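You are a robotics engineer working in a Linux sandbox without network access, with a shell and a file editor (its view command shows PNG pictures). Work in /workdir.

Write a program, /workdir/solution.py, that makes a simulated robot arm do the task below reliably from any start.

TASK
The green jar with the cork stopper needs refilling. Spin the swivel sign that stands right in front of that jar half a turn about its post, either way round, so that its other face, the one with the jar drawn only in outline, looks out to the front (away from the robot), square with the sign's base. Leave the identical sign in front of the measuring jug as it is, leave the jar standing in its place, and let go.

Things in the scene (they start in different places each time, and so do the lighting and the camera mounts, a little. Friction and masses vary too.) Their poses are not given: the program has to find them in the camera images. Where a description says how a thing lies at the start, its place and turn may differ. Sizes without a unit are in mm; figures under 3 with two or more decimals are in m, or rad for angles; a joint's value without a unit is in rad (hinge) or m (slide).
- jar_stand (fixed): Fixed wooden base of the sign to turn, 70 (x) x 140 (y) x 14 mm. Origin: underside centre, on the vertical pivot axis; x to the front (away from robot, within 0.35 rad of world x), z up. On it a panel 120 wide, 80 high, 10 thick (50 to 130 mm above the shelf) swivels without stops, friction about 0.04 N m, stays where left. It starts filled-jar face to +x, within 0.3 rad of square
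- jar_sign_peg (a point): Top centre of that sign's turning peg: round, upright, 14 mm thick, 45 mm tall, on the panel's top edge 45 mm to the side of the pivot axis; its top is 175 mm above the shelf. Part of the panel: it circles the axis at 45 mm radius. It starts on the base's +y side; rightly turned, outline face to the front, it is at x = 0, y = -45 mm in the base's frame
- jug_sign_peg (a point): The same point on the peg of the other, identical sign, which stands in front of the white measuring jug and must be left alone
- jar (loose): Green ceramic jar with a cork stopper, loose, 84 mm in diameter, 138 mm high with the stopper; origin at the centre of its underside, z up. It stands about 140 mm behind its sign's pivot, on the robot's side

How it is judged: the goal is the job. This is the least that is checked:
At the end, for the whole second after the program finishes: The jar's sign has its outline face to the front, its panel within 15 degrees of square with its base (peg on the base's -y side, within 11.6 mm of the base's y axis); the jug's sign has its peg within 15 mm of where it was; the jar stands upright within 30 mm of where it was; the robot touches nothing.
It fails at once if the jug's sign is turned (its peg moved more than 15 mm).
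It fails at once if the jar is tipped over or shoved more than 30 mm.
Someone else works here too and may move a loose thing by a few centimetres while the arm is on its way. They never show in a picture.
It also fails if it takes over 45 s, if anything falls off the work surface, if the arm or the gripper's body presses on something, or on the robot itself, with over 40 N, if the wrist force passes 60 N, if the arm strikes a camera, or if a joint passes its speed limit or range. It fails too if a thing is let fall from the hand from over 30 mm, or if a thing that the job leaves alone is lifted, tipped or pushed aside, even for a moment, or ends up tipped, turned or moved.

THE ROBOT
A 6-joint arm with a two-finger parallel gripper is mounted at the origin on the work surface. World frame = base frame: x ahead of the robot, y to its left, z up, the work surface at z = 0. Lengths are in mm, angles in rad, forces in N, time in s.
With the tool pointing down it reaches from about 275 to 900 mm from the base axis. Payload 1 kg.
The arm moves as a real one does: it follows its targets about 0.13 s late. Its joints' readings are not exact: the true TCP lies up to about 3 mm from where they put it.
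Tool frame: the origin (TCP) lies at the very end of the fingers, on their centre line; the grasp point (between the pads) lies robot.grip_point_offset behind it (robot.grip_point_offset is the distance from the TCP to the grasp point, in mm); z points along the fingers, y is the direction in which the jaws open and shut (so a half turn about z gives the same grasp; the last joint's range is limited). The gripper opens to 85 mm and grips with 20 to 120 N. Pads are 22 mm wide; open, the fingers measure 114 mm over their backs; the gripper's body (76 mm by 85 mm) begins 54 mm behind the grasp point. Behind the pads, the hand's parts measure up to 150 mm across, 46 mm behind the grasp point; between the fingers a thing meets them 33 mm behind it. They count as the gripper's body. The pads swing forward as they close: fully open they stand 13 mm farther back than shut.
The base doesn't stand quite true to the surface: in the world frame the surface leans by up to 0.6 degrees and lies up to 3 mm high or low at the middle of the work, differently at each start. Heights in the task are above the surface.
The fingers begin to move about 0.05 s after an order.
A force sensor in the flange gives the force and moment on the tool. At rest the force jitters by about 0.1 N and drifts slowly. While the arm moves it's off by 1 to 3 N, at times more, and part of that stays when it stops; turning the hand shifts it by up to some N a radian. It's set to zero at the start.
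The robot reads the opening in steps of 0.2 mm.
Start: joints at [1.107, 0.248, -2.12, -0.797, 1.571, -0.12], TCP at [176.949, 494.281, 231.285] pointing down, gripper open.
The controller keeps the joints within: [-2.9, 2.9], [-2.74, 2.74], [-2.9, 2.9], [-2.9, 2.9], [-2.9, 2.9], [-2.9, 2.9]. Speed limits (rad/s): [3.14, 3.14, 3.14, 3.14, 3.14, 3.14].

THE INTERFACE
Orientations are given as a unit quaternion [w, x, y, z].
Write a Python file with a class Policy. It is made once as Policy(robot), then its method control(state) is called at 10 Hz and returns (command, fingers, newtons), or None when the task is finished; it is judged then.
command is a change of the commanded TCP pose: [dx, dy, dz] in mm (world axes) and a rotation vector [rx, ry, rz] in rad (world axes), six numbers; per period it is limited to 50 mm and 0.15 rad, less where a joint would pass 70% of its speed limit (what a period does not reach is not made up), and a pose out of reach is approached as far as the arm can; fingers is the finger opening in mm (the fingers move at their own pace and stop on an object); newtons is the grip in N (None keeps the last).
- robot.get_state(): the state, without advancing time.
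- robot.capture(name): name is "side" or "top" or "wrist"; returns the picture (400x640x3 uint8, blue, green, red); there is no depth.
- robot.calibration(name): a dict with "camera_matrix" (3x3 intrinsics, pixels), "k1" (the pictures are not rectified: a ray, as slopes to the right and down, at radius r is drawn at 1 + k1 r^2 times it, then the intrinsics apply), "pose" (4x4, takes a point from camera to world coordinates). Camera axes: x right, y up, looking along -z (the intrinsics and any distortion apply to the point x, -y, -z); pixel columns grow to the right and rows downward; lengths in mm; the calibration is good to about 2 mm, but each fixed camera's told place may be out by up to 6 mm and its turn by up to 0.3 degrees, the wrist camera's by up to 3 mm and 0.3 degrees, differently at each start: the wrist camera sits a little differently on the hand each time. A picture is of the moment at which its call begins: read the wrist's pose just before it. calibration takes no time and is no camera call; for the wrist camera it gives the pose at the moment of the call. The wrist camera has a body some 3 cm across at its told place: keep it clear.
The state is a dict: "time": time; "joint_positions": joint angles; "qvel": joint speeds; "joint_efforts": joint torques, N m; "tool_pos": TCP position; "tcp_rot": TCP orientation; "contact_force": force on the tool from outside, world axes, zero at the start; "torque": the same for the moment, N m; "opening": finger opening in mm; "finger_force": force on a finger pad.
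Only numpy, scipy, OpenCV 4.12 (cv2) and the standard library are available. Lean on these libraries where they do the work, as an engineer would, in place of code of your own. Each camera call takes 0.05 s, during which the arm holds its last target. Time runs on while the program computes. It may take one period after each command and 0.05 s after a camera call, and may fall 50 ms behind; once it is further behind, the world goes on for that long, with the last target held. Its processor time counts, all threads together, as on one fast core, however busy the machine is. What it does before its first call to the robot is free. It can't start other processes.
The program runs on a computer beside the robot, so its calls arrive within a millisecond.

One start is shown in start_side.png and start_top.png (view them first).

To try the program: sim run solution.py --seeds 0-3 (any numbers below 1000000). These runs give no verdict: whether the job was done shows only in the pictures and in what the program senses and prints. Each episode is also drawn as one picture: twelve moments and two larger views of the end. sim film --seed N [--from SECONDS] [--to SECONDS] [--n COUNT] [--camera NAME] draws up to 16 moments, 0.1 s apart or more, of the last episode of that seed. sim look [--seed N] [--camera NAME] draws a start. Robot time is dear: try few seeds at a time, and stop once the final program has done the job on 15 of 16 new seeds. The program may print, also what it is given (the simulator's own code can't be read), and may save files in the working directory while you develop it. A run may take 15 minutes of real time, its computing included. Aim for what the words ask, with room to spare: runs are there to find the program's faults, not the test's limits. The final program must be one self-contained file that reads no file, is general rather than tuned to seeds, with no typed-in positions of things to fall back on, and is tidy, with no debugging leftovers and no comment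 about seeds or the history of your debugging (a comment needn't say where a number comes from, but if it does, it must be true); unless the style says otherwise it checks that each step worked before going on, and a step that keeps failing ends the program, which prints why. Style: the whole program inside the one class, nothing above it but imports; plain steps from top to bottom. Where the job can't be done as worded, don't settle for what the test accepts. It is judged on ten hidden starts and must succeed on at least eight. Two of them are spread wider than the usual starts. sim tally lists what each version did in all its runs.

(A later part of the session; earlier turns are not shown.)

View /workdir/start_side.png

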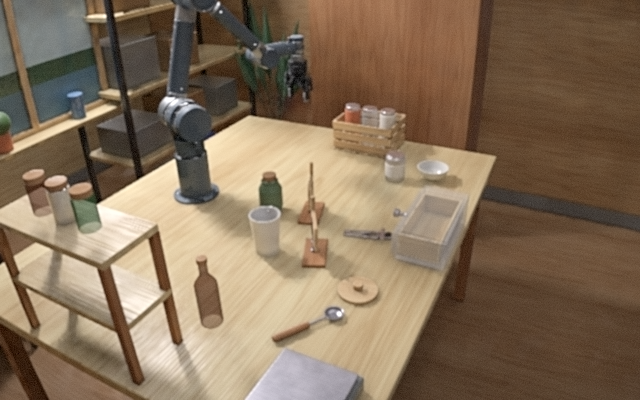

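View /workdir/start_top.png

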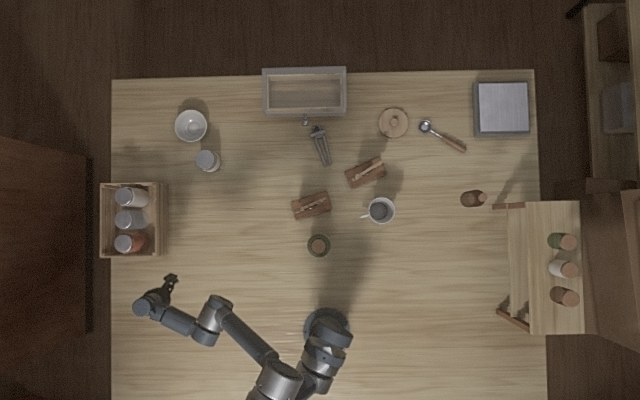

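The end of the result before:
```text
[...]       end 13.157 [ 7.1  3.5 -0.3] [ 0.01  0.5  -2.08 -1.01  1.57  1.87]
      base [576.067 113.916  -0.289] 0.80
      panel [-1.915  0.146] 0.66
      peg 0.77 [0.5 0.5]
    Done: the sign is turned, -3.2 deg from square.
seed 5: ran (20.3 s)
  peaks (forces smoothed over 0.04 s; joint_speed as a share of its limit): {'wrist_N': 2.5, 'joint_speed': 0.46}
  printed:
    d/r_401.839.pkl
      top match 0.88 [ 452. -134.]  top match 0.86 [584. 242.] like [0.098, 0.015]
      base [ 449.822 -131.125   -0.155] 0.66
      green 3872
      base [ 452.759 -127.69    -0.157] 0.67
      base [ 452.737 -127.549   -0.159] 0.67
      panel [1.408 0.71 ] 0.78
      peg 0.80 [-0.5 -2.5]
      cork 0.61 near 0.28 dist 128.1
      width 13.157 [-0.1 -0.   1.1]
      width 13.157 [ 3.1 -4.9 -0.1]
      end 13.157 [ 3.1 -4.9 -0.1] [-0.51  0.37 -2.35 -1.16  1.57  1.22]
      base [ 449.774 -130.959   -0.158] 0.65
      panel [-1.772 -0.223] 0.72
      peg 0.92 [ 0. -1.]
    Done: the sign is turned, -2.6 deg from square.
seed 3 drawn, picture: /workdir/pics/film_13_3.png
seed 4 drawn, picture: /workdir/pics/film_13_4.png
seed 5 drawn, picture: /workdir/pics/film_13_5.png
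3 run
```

```bash
cd /workdir; sed -n 1,195p solution.py; sim run solution.py --seeds 100-107
```

```text
import cv2
import numpy as np
from scipy.ndimage import map_coordinates
from scipy.optimize import minimize
from scipy.spatial.transform import Rotation


class Policy:
    """Turns the sign in front of the green jar half a turn by its peg.

    The jaws hold the peg with a little play, like a fork, and circle the post with it.
    The peg can slide along the pads, so a small error in the post's place builds no force.
    Lengths are in mm. Angles are in rad about world z, from world x; the hand's yaw is the
    direction of the tool's x axis, the side on which the wrist camera sits.
    """

    BASE_HALF_DEPTH, BASE_HALF_WIDTH, BASE_TOP = 35.0, 70.0, 14.0
    PANEL_HALF_THICKNESS, PANEL_HALF_WIDTH, PANEL_TOP = 5.0, 60.0, 130.0
    PEG_RADIUS, PEG_ORBIT, PEG_TOP = 7.0, 45.0, 175.0
    JAR_RADIUS, CORK_RADIUS, JAR_TOP, JAR_BEHIND = 42.0, 24.0, 138.0, 140.0

    TRAVEL_HEIGHT, LOOK_HEIGHT, HOVER_HEIGHT, HOLD_HEIGHT = 275.0, 245.0, 205.0, 149.0
    WIDE_OPEN, HALF_OPEN, PLAY = 85.0, 45.0, 1.5
    GRIP_FORCE, DESCENT_FORCE_LIMIT, TURN_FORCE_LIMIT = 20.0, 8.0, 12.0
    FORCE_DRIFT_PER_RAD = 6.0
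    LAST_JOINT_LIMIT = 2.78
    SQUARE_TOLERANCE = np.radians(4.0)
    ATTEMPTS, LATEST_ATTEMPT_START = 3, 30.0

    def __init__(self, robot):
        self.robot = robot
        self.state = None
        self.position = None
        self.yaw = None
        self.fingers = self.WIDE_OPEN
        self.steps = self.job()

    def control(self, state):
        self.state = state
        command = next(self.steps, None)
        return None if command is None else (command, self.fingers, self.GRIP_FORCE)

    # ---------------------------------------------------------------- the job

    def job(self):
        """The steps in order; yields one command per control period."""
        # 1. Find the signs from above, the likelier one to be the jar's first.
        for _ in range(self.ATTEMPTS):
            signs = self.find_signs()
            if signs:
                break
        else:
            print("Stopped: the top camera shows no sign.")
            return

        # 2. Rise clear of everything on the table.
        self.position = np.array(self.state["tool_pos"])
        tool_x = self.tool_rotation().apply([1, 0, 0])
        self.yaw = np.arctan2(tool_x[1], tool_x[0])
        yield from self.move(self.position[:2], self.TRAVEL_HEIGHT, self.yaw)

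        # 3. Make sure from close by that it is the sign with the green jar behind it.
        for pivot, front in signs:
            view = yield from self.look(pivot, front - np.pi / 2)
            first = self.fit_base(view, pivot, front)
            if first is not None and self.jar_is_behind(view, *first):
                break
        else:
            print("Stopped: no sign has the green jar behind it.")
            return

        # 4. Measure the base again with the hand turned half round: the error of the
        #    camera's mount turns with the hand and drops out of the mean.
        pivot, front = first
        for _ in range(self.ATTEMPTS):
            view = yield from self.look(pivot, front + np.pi / 2)
            second = self.fit_base(view, pivot, front)
            if second is not None and np.linalg.norm(second[0] - pivot) < 16:
                break
        else:
            print("Stopped: the two views of the sign's base do not agree.")
            return
        pivot, front = (pivot + second[0]) / 2, (front + second[1]) / 2
        goal = aim = front - np.pi / 2

        # 5. Measure the panel, whose peg starts on the base's +y side.
        peg, centre, view = yield from self.locate_peg(pivot, front, front + np.pi / 2)

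        for _ in range(self.ATTEMPTS):
            if peg is None:
                print("Stopped: the panel cannot be made out.")
                return
            if self.state["time"] > self.LATEST_ATTEMPT_START:
                print("Stopped: no time is left for another attempt.")
                return

            # 6. The jar may have been moved: see that the panel still has room to swing.
            jar = self.find_cork(view, pivot, front)
            room_needed = self.PANEL_HALF_WIDTH + self.JAR_RADIUS
            if jar is not None and np.linalg.norm(jar - pivot) < room_needed:
                print("Stopped: the jar stands so close that the panel would push it.")
                return

            # 7. Lower the jaws round the peg and feel that it is there.
            lowered = yield from self.lower_onto_peg(centre, peg)
            holding = lowered and (yield from self.feel_peg())

            # 8. Lead it round the front, away from the jar, and feel that it came along.
            #    If the jaws were empty, the peg is on the panel's other end.
            arrived = False
            if holding:
                arrived = (yield from self.swing(centre, peg, aim)) and (yield from self.feel_peg())
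                peg = np.arctan2(self.position[1] - centre[1], self.position[0] - centre[0])
            elif lowered:
                peg -= np.copysign(np.pi, peg - front)

            # 9. Let go and lift off.
            if not (yield from self.let_go()):
                print("Stopped: the fingers do not open.")
                return

            # 10. See that the panel is square with its base; allow for a near miss next time.
            peg, centre, view = yield from self.locate_peg(pivot, front, peg)
            if arrived and peg is not None:
                miss = peg - goal
                if abs(miss) < self.SQUARE_TOLERANCE:
                    print(f"Done: the sign is turned, {np.degrees(miss):+.1f} deg from square.")
                    return
                if abs(miss) < 3 * self.SQUARE_TOLERANCE:
                    aim -= miss
        print(f"Stopped: the sign is not seen turned and square after {self.ATTEMPTS} attempts.")

    def look(self, pivot, side):
        """Brings the wrist camera over the peg's circle at the angle `side`; returns its view."""
        camera = self.robot.calibration("wrist")["pose"][:3, 3]
        reach = np.linalg.norm((camera - self.state["tool_pos"])[:2])
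        yaw = self.reachable_yaw(pivot, side)
        place = pivot + self.PEG_ORBIT * self.direction(side) - reach * self.direction(yaw)
        yield from self.move(place, self.LOOK_HEIGHT, yaw)
        yield from self.wait(4)
        return self.take_view("wrist")

    def locate_peg(self, pivot, front, expected):
        """Measures the end of the panel nearest the expected angle, looking along the panel.

        Returns its angle (None if it is not seen), the centre of the peg's circle, and the view.
        The centre lies a little off the base's pivot because the table and the hand lean.
        """
        for _ in range(self.ATTEMPTS):
            view = yield from self.look(pivot, expected)
            base = self.fit_base(view, pivot, front)
            panel = None if base is None else self.fit_panel(view, base[0], expected)
            if panel is None:
                continue
            if abs(panel[2] - expected) < 0.1:
                return panel[2], pivot + self.fit_peg(view, panel) - base[0], view
            expected = panel[2]
        return None, pivot, view

    def lower_onto_peg(self, centre, peg):
        """Lowers the half-open jaws either side of the peg; returns whether they got down."""
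        place = centre + self.PEG_ORBIT * self.direction(peg)
        yaw = self.reachable_yaw(centre, peg)
        self.fingers = self.HALF_OPEN
        yield from self.move(place, self.HOVER_HEIGHT, yaw)
        yield from self.trim()
        if not (yield from self.move(place, self.HOLD_HEIGHT, yaw, 5.0, self.DESCENT_FORCE_LIMIT)):
            print("The fingers met something on the way down.")
            return False
        yield from self.wait(2)
        return True

    def feel_peg(self):
        """Closes the jaws; returns whether they stop at the peg's thickness."""
        width = yield from self.set_fingers(self.PEG_RADIUS)
        if abs(width - 2 * self.PEG_RADIUS) > 3:
            print(f"The fingers closed to {width:.1f} mm, which is not the peg.")
            return False
        return True

    def swing(self, centre, start, end):
        """Circles the post with the peg, the hand turning along; returns whether it got round."""
        yield from self.set_fingers(2 * self.PEG_RADIUS + self.PLAY)
        path = [(np.append(centre + self.PEG_ORBIT * self.direction(angle), self.HOLD_HEIGHT),
                 self.reachable_yaw(centre, angle))
                for angle in start + (end - start) * self.ramp(abs(end - start) / 0.075)]
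        if not (yield from self.follow(path, self.TURN_FORCE_LIMIT)):
            print("The sign resists turning.")
            return False
        yield from self.wait(3)
        return True

    def let_go(self):
        """Opens the fingers and, if they did open, lifts them clear of the peg."""
        if (yield from self.set_fingers(self.HALF_OPEN)) < self.HALF_OPEN - 10:
seed 100: ran (20.15 s)
  peaks (forces smoothed over 0.04 s; joint_speed as a share of its limit): {'wrist_N': 2.4, 'joint_speed': 0.46}
  printed:
    Done: the sign is turned, -2.0 deg from square.
seed 101: ran (19.55 s)
  peaks (forces smoothed over 0.04 s; joint_speed as a share of its limit): {'wrist_N': 2.4, 'joint_speed': 0.46}
  printed:
    Done: the sign is turned, -2.9 deg from square.
seed 102: ran (20.7 s)
  peaks (forces smoothed over 0.04 s; joint_speed as a share of its limit): {'wrist_N': 2.84, 'joint_speed': 0.47}
  printed:
    Done: the sign is turned, -2.3 deg from square.
seed 103: ran (20.1 s)
  peaks (forces smoothed over 0.04 s; joint_speed as a share of its limit): {'wrist_N': 2.26, 'joint_speed': 0.46}
  printed:
    Done: the sign is turned, -2.5 deg from square.
seed 104: ran (20.8 s)
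  peaks (forces smoothed over 0.04 s; joint_speed as a share of its limit): {'wrist_N': 2.49, 'joint_speed': 0.46}
  printed:
    Done: the sign is turned, -1.6 deg from square.
seed 105: ran (19.95 s)
  peaks (forces smoothed over 0.04 s; joint_speed as a share of its limit): {'wrist_N': 2.07, 'joint_speed': 0.46}
  printed:
    Done: the sign is turned, -2.8 deg from square.
seed 106: ran (19.75 s)
  peaks (forces smoothed over 0.04 s; joint_speed as a share of its limit): {'wrist_N': 2.49, 'joint_speed': 0.46}
  printed:
    Done: the sign is turned, -1.5 deg from square.
seed 107: ran (20.2 s)
  peaks (forces smoothed over 0.04 s; joint_speed as a share of its limit): {'wrist_N': 2.46, 'joint_speed': 0.46}
  printed:
    Done: the sign is turned, -2.3 deg from square.
seed 100 drawn, picture: /workdir/pics/film_21_100.png
seed 101 drawn, picture: /workdir/pics/film_21_101.png
seed 102 drawn, picture: /workdir/pics/film_21_102.png
seed 103 drawn, picture: /workdir/pics/film_21_103.png
seed 104 drawn, picture: /workdir/pics/film_21_104.png
seed 105 drawn, picture: /workdir/pics/film_21_105.png
seed 106 drawn, picture: /workdir/pics/film_21_106.png
seed 107 drawn, picture: /workdir/pics/film_21_107.png
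8 run
```

```bash
cd /workdir; sim run solution.py --seeds 108-115 | grep -v drawn; python3 -c "
import cv2,numpy as np,glob
I=[cv2.resize(cv2.imread(glob.glob(f'pics/film_*_{s}.png')[0])[675:],None,fx=.75,fy=.75,interpolation=cv2.INTER_AREA) for s in range(100,116)]
for k in (0,8): cv2.imwrite(f'e{k}.png',np.vstack([np.hstack(I[i:i+2]) for i in range(k,k+8,2)]))"; sim tally
```

View /workdir/e0.png

View /workdir/e8.png

```text
seed 108: ran (20.5 s)
  peaks (forces smoothed over 0.04 s; joint_speed as a share of its limit): {'wrist_N': 2.08, 'joint_speed': 0.46}
  printed:
    Done: the sign is turned, -2.0 deg from square.
seed 109: ran (26.35 s)
  peaks (forces smoothed over 0.04 s; joint_speed as a share of its limit): {'wrist_N': 4.2, 'joint_speed': 0.46}
  printed:
    Done: the sign is turned, +2.2 deg from square.
seed 110: ran (20.15 s)
  peaks (forces smoothed over 0.04 s; joint_speed as a share of its limit): {'wrist_N': 2.29, 'joint_speed': 0.45}
  printed:
    Done: the sign is turned, -2.2 deg from square.
seed 111: ran (19.85 s)
  peaks (forces smoothed over 0.04 s; joint_speed as a share of its limit): {'wrist_N': 2.51, 'joint_speed': 0.46}
  printed:
    Done: the sign is turned, -3.1 deg from square.
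seed 112: ran (21.1 s)
  peaks (forces smoothed over 0.04 s; joint_speed as a share of its limit): {'wrist_N': 2.48, 'joint_speed': 0.46}
  printed:
    Done: the sign is turned, -2.5 deg from square.
seed 113: ran (20.6 s)
  peaks (forces smoothed over 0.04 s; joint_speed as a share of its limit): {'wrist_N': 2.22, 'joint_speed': 0.46}
  printed:
    Done: the sign is turned, -2.7 deg from square.
seed 114: ran (20.5 s)
  peaks (forces smoothed over 0.04 s; joint_speed as a share of its limit): {'wrist_N': 2.29, 'joint_speed': 0.45}
  printed:
    Done: the sign is turned, +0.4 deg from square.
seed 115: ran (21.1 s)
  peaks (forces smoothed over 0.04 s; joint_speed as a share of its limit): {'wrist_N': 2.36, 'joint_speed': 0.45}
  printed:
    Done: the sign is turned, -1.1 deg from square.
8 run
version 1, probe.py: 1 runs, on seeds 0; peak wrist force 0 N, highest fall 0 mm, largest shift of a thing to be left alone 0 mm
version 2, probe.py: 3 runs, on seeds 1-3; peak wrist force 2 N, highest fall 0 mm, largest shift of a thing to be left alone 0 mm
version 3, dbg.py: 3 runs, on seeds 0-2; peak wrist force 3 N, highest fall 0 mm, largest shift of a thing to be left alone 0 mm
version 4, fa.py: 1 runs, on seeds 1; peak wrist force 3 N, highest fall 0 mm, largest shift of a thing to be left alone 0 mm
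version 5, fb.py: 1 runs, on seeds 6; peak wrist force 2 N, highest fall 0 mm, largest shift of a thing to be left alone 0 mm
version 6, fb.py: 1 runs, on seeds 6; peak wrist force 5 N, highest fall 0 mm, largest shift of a thing to be left alone 0 mm
version 7, dbg.py: 3 runs, on seeds 3-5; peak wrist force 2 N, highest fall 0 mm, largest shift of a thing to be left alone 0 mm
version 8, solution.py as it stands: 16 runs, on seeds 100-115; peak wrist force 4 N, highest fall 0 mm, largest shift of a thing to be left alone 0 mm
```

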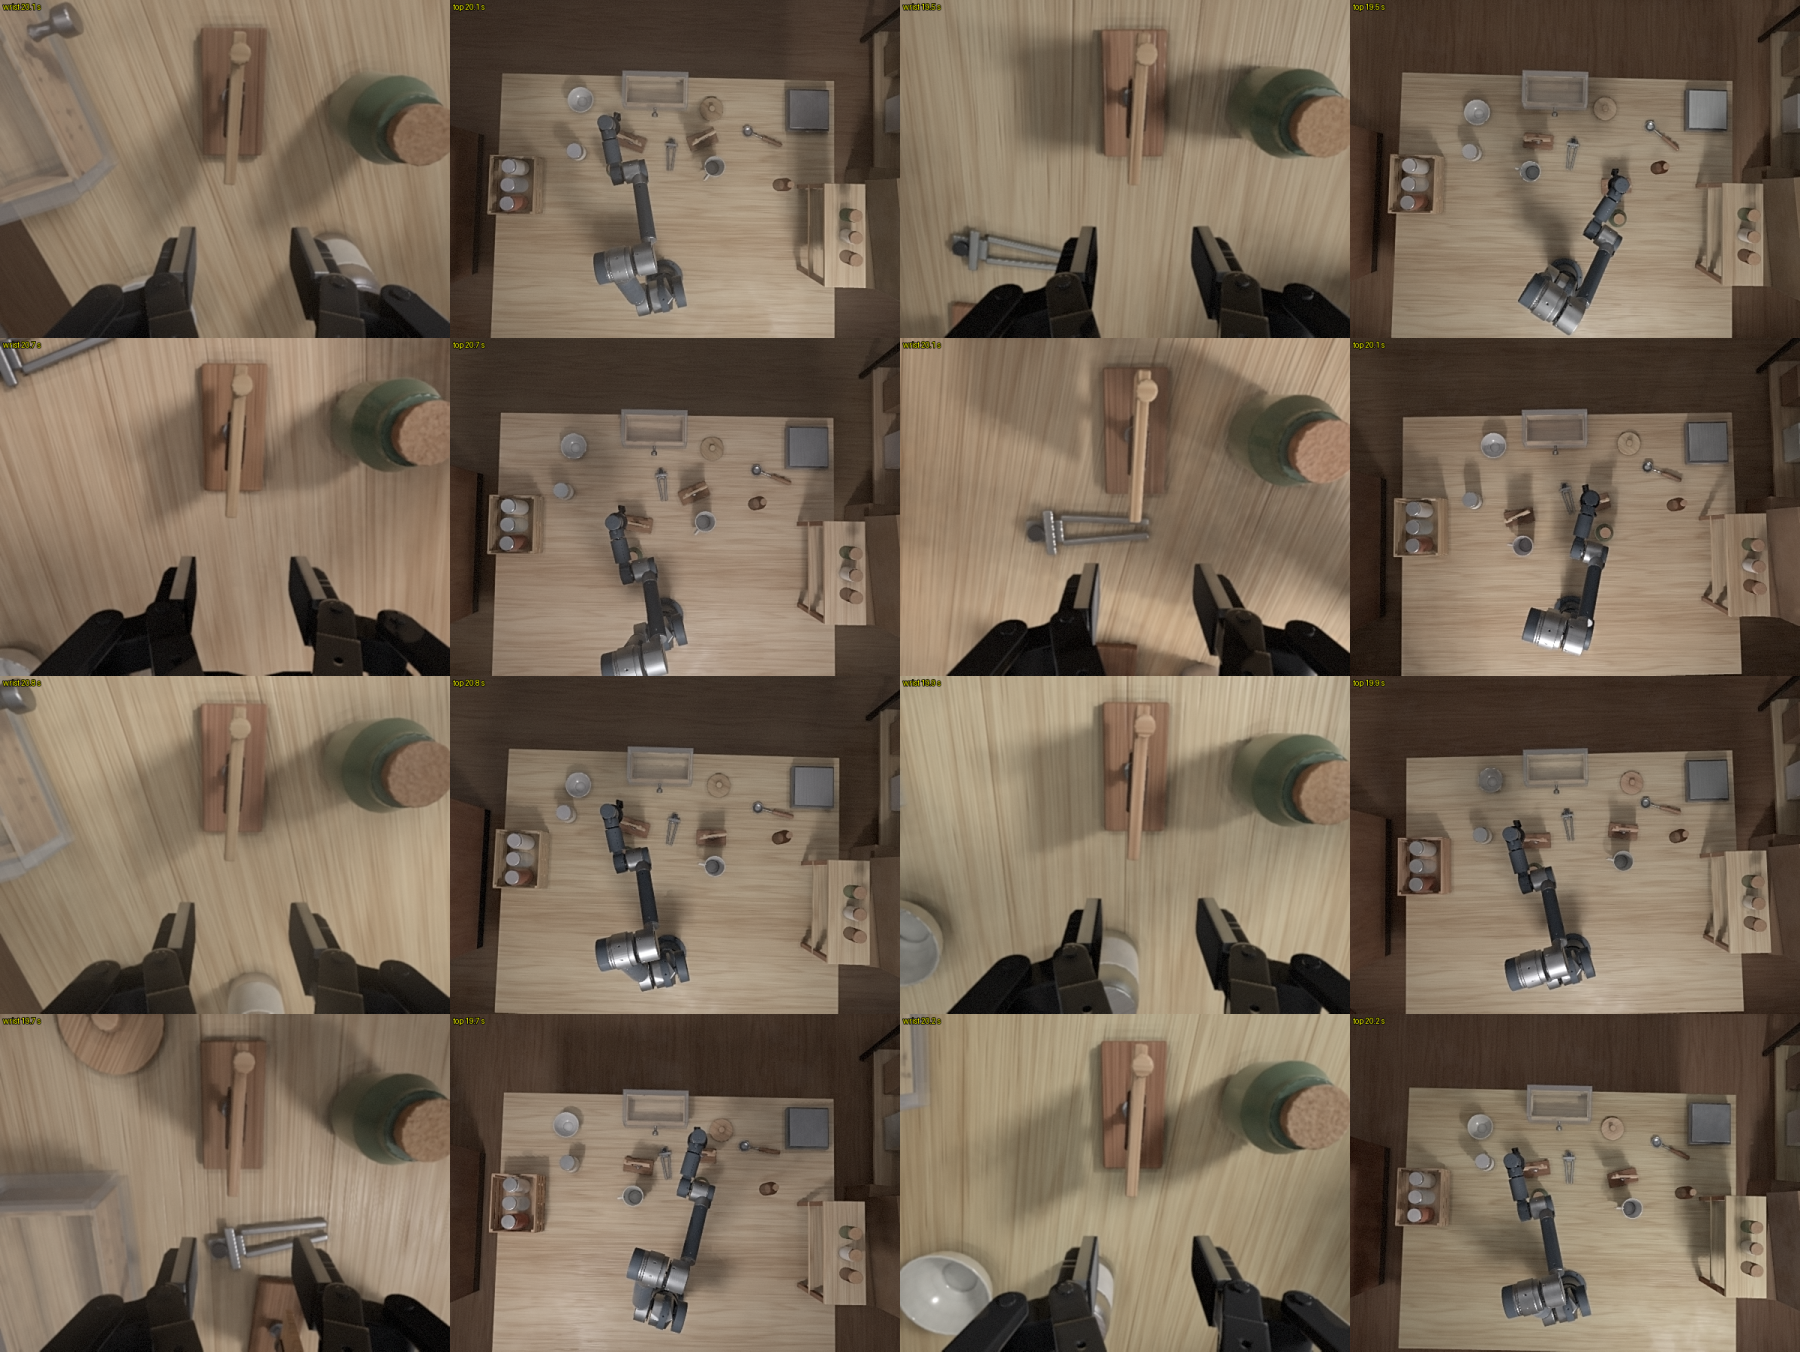

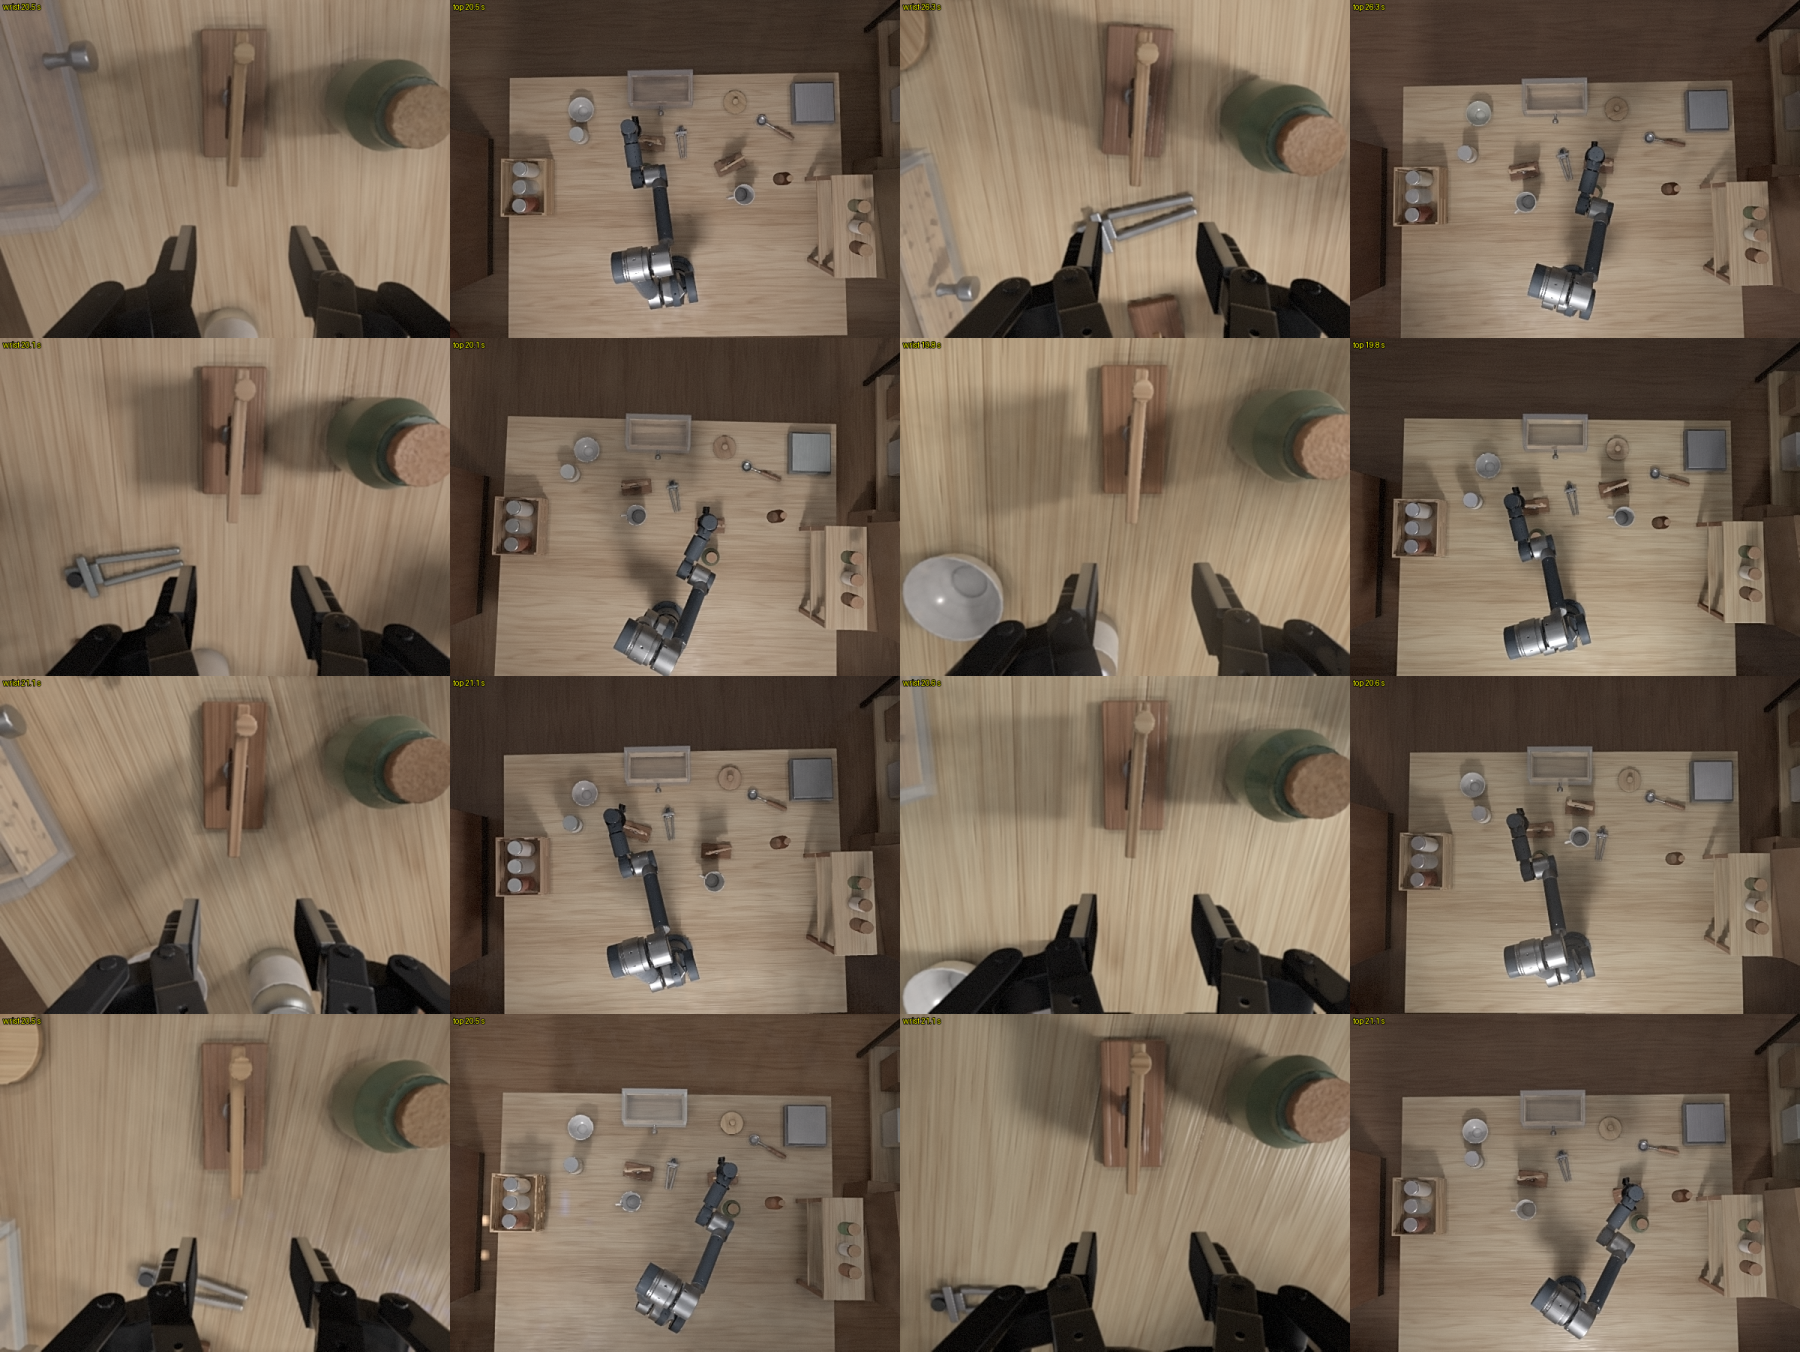

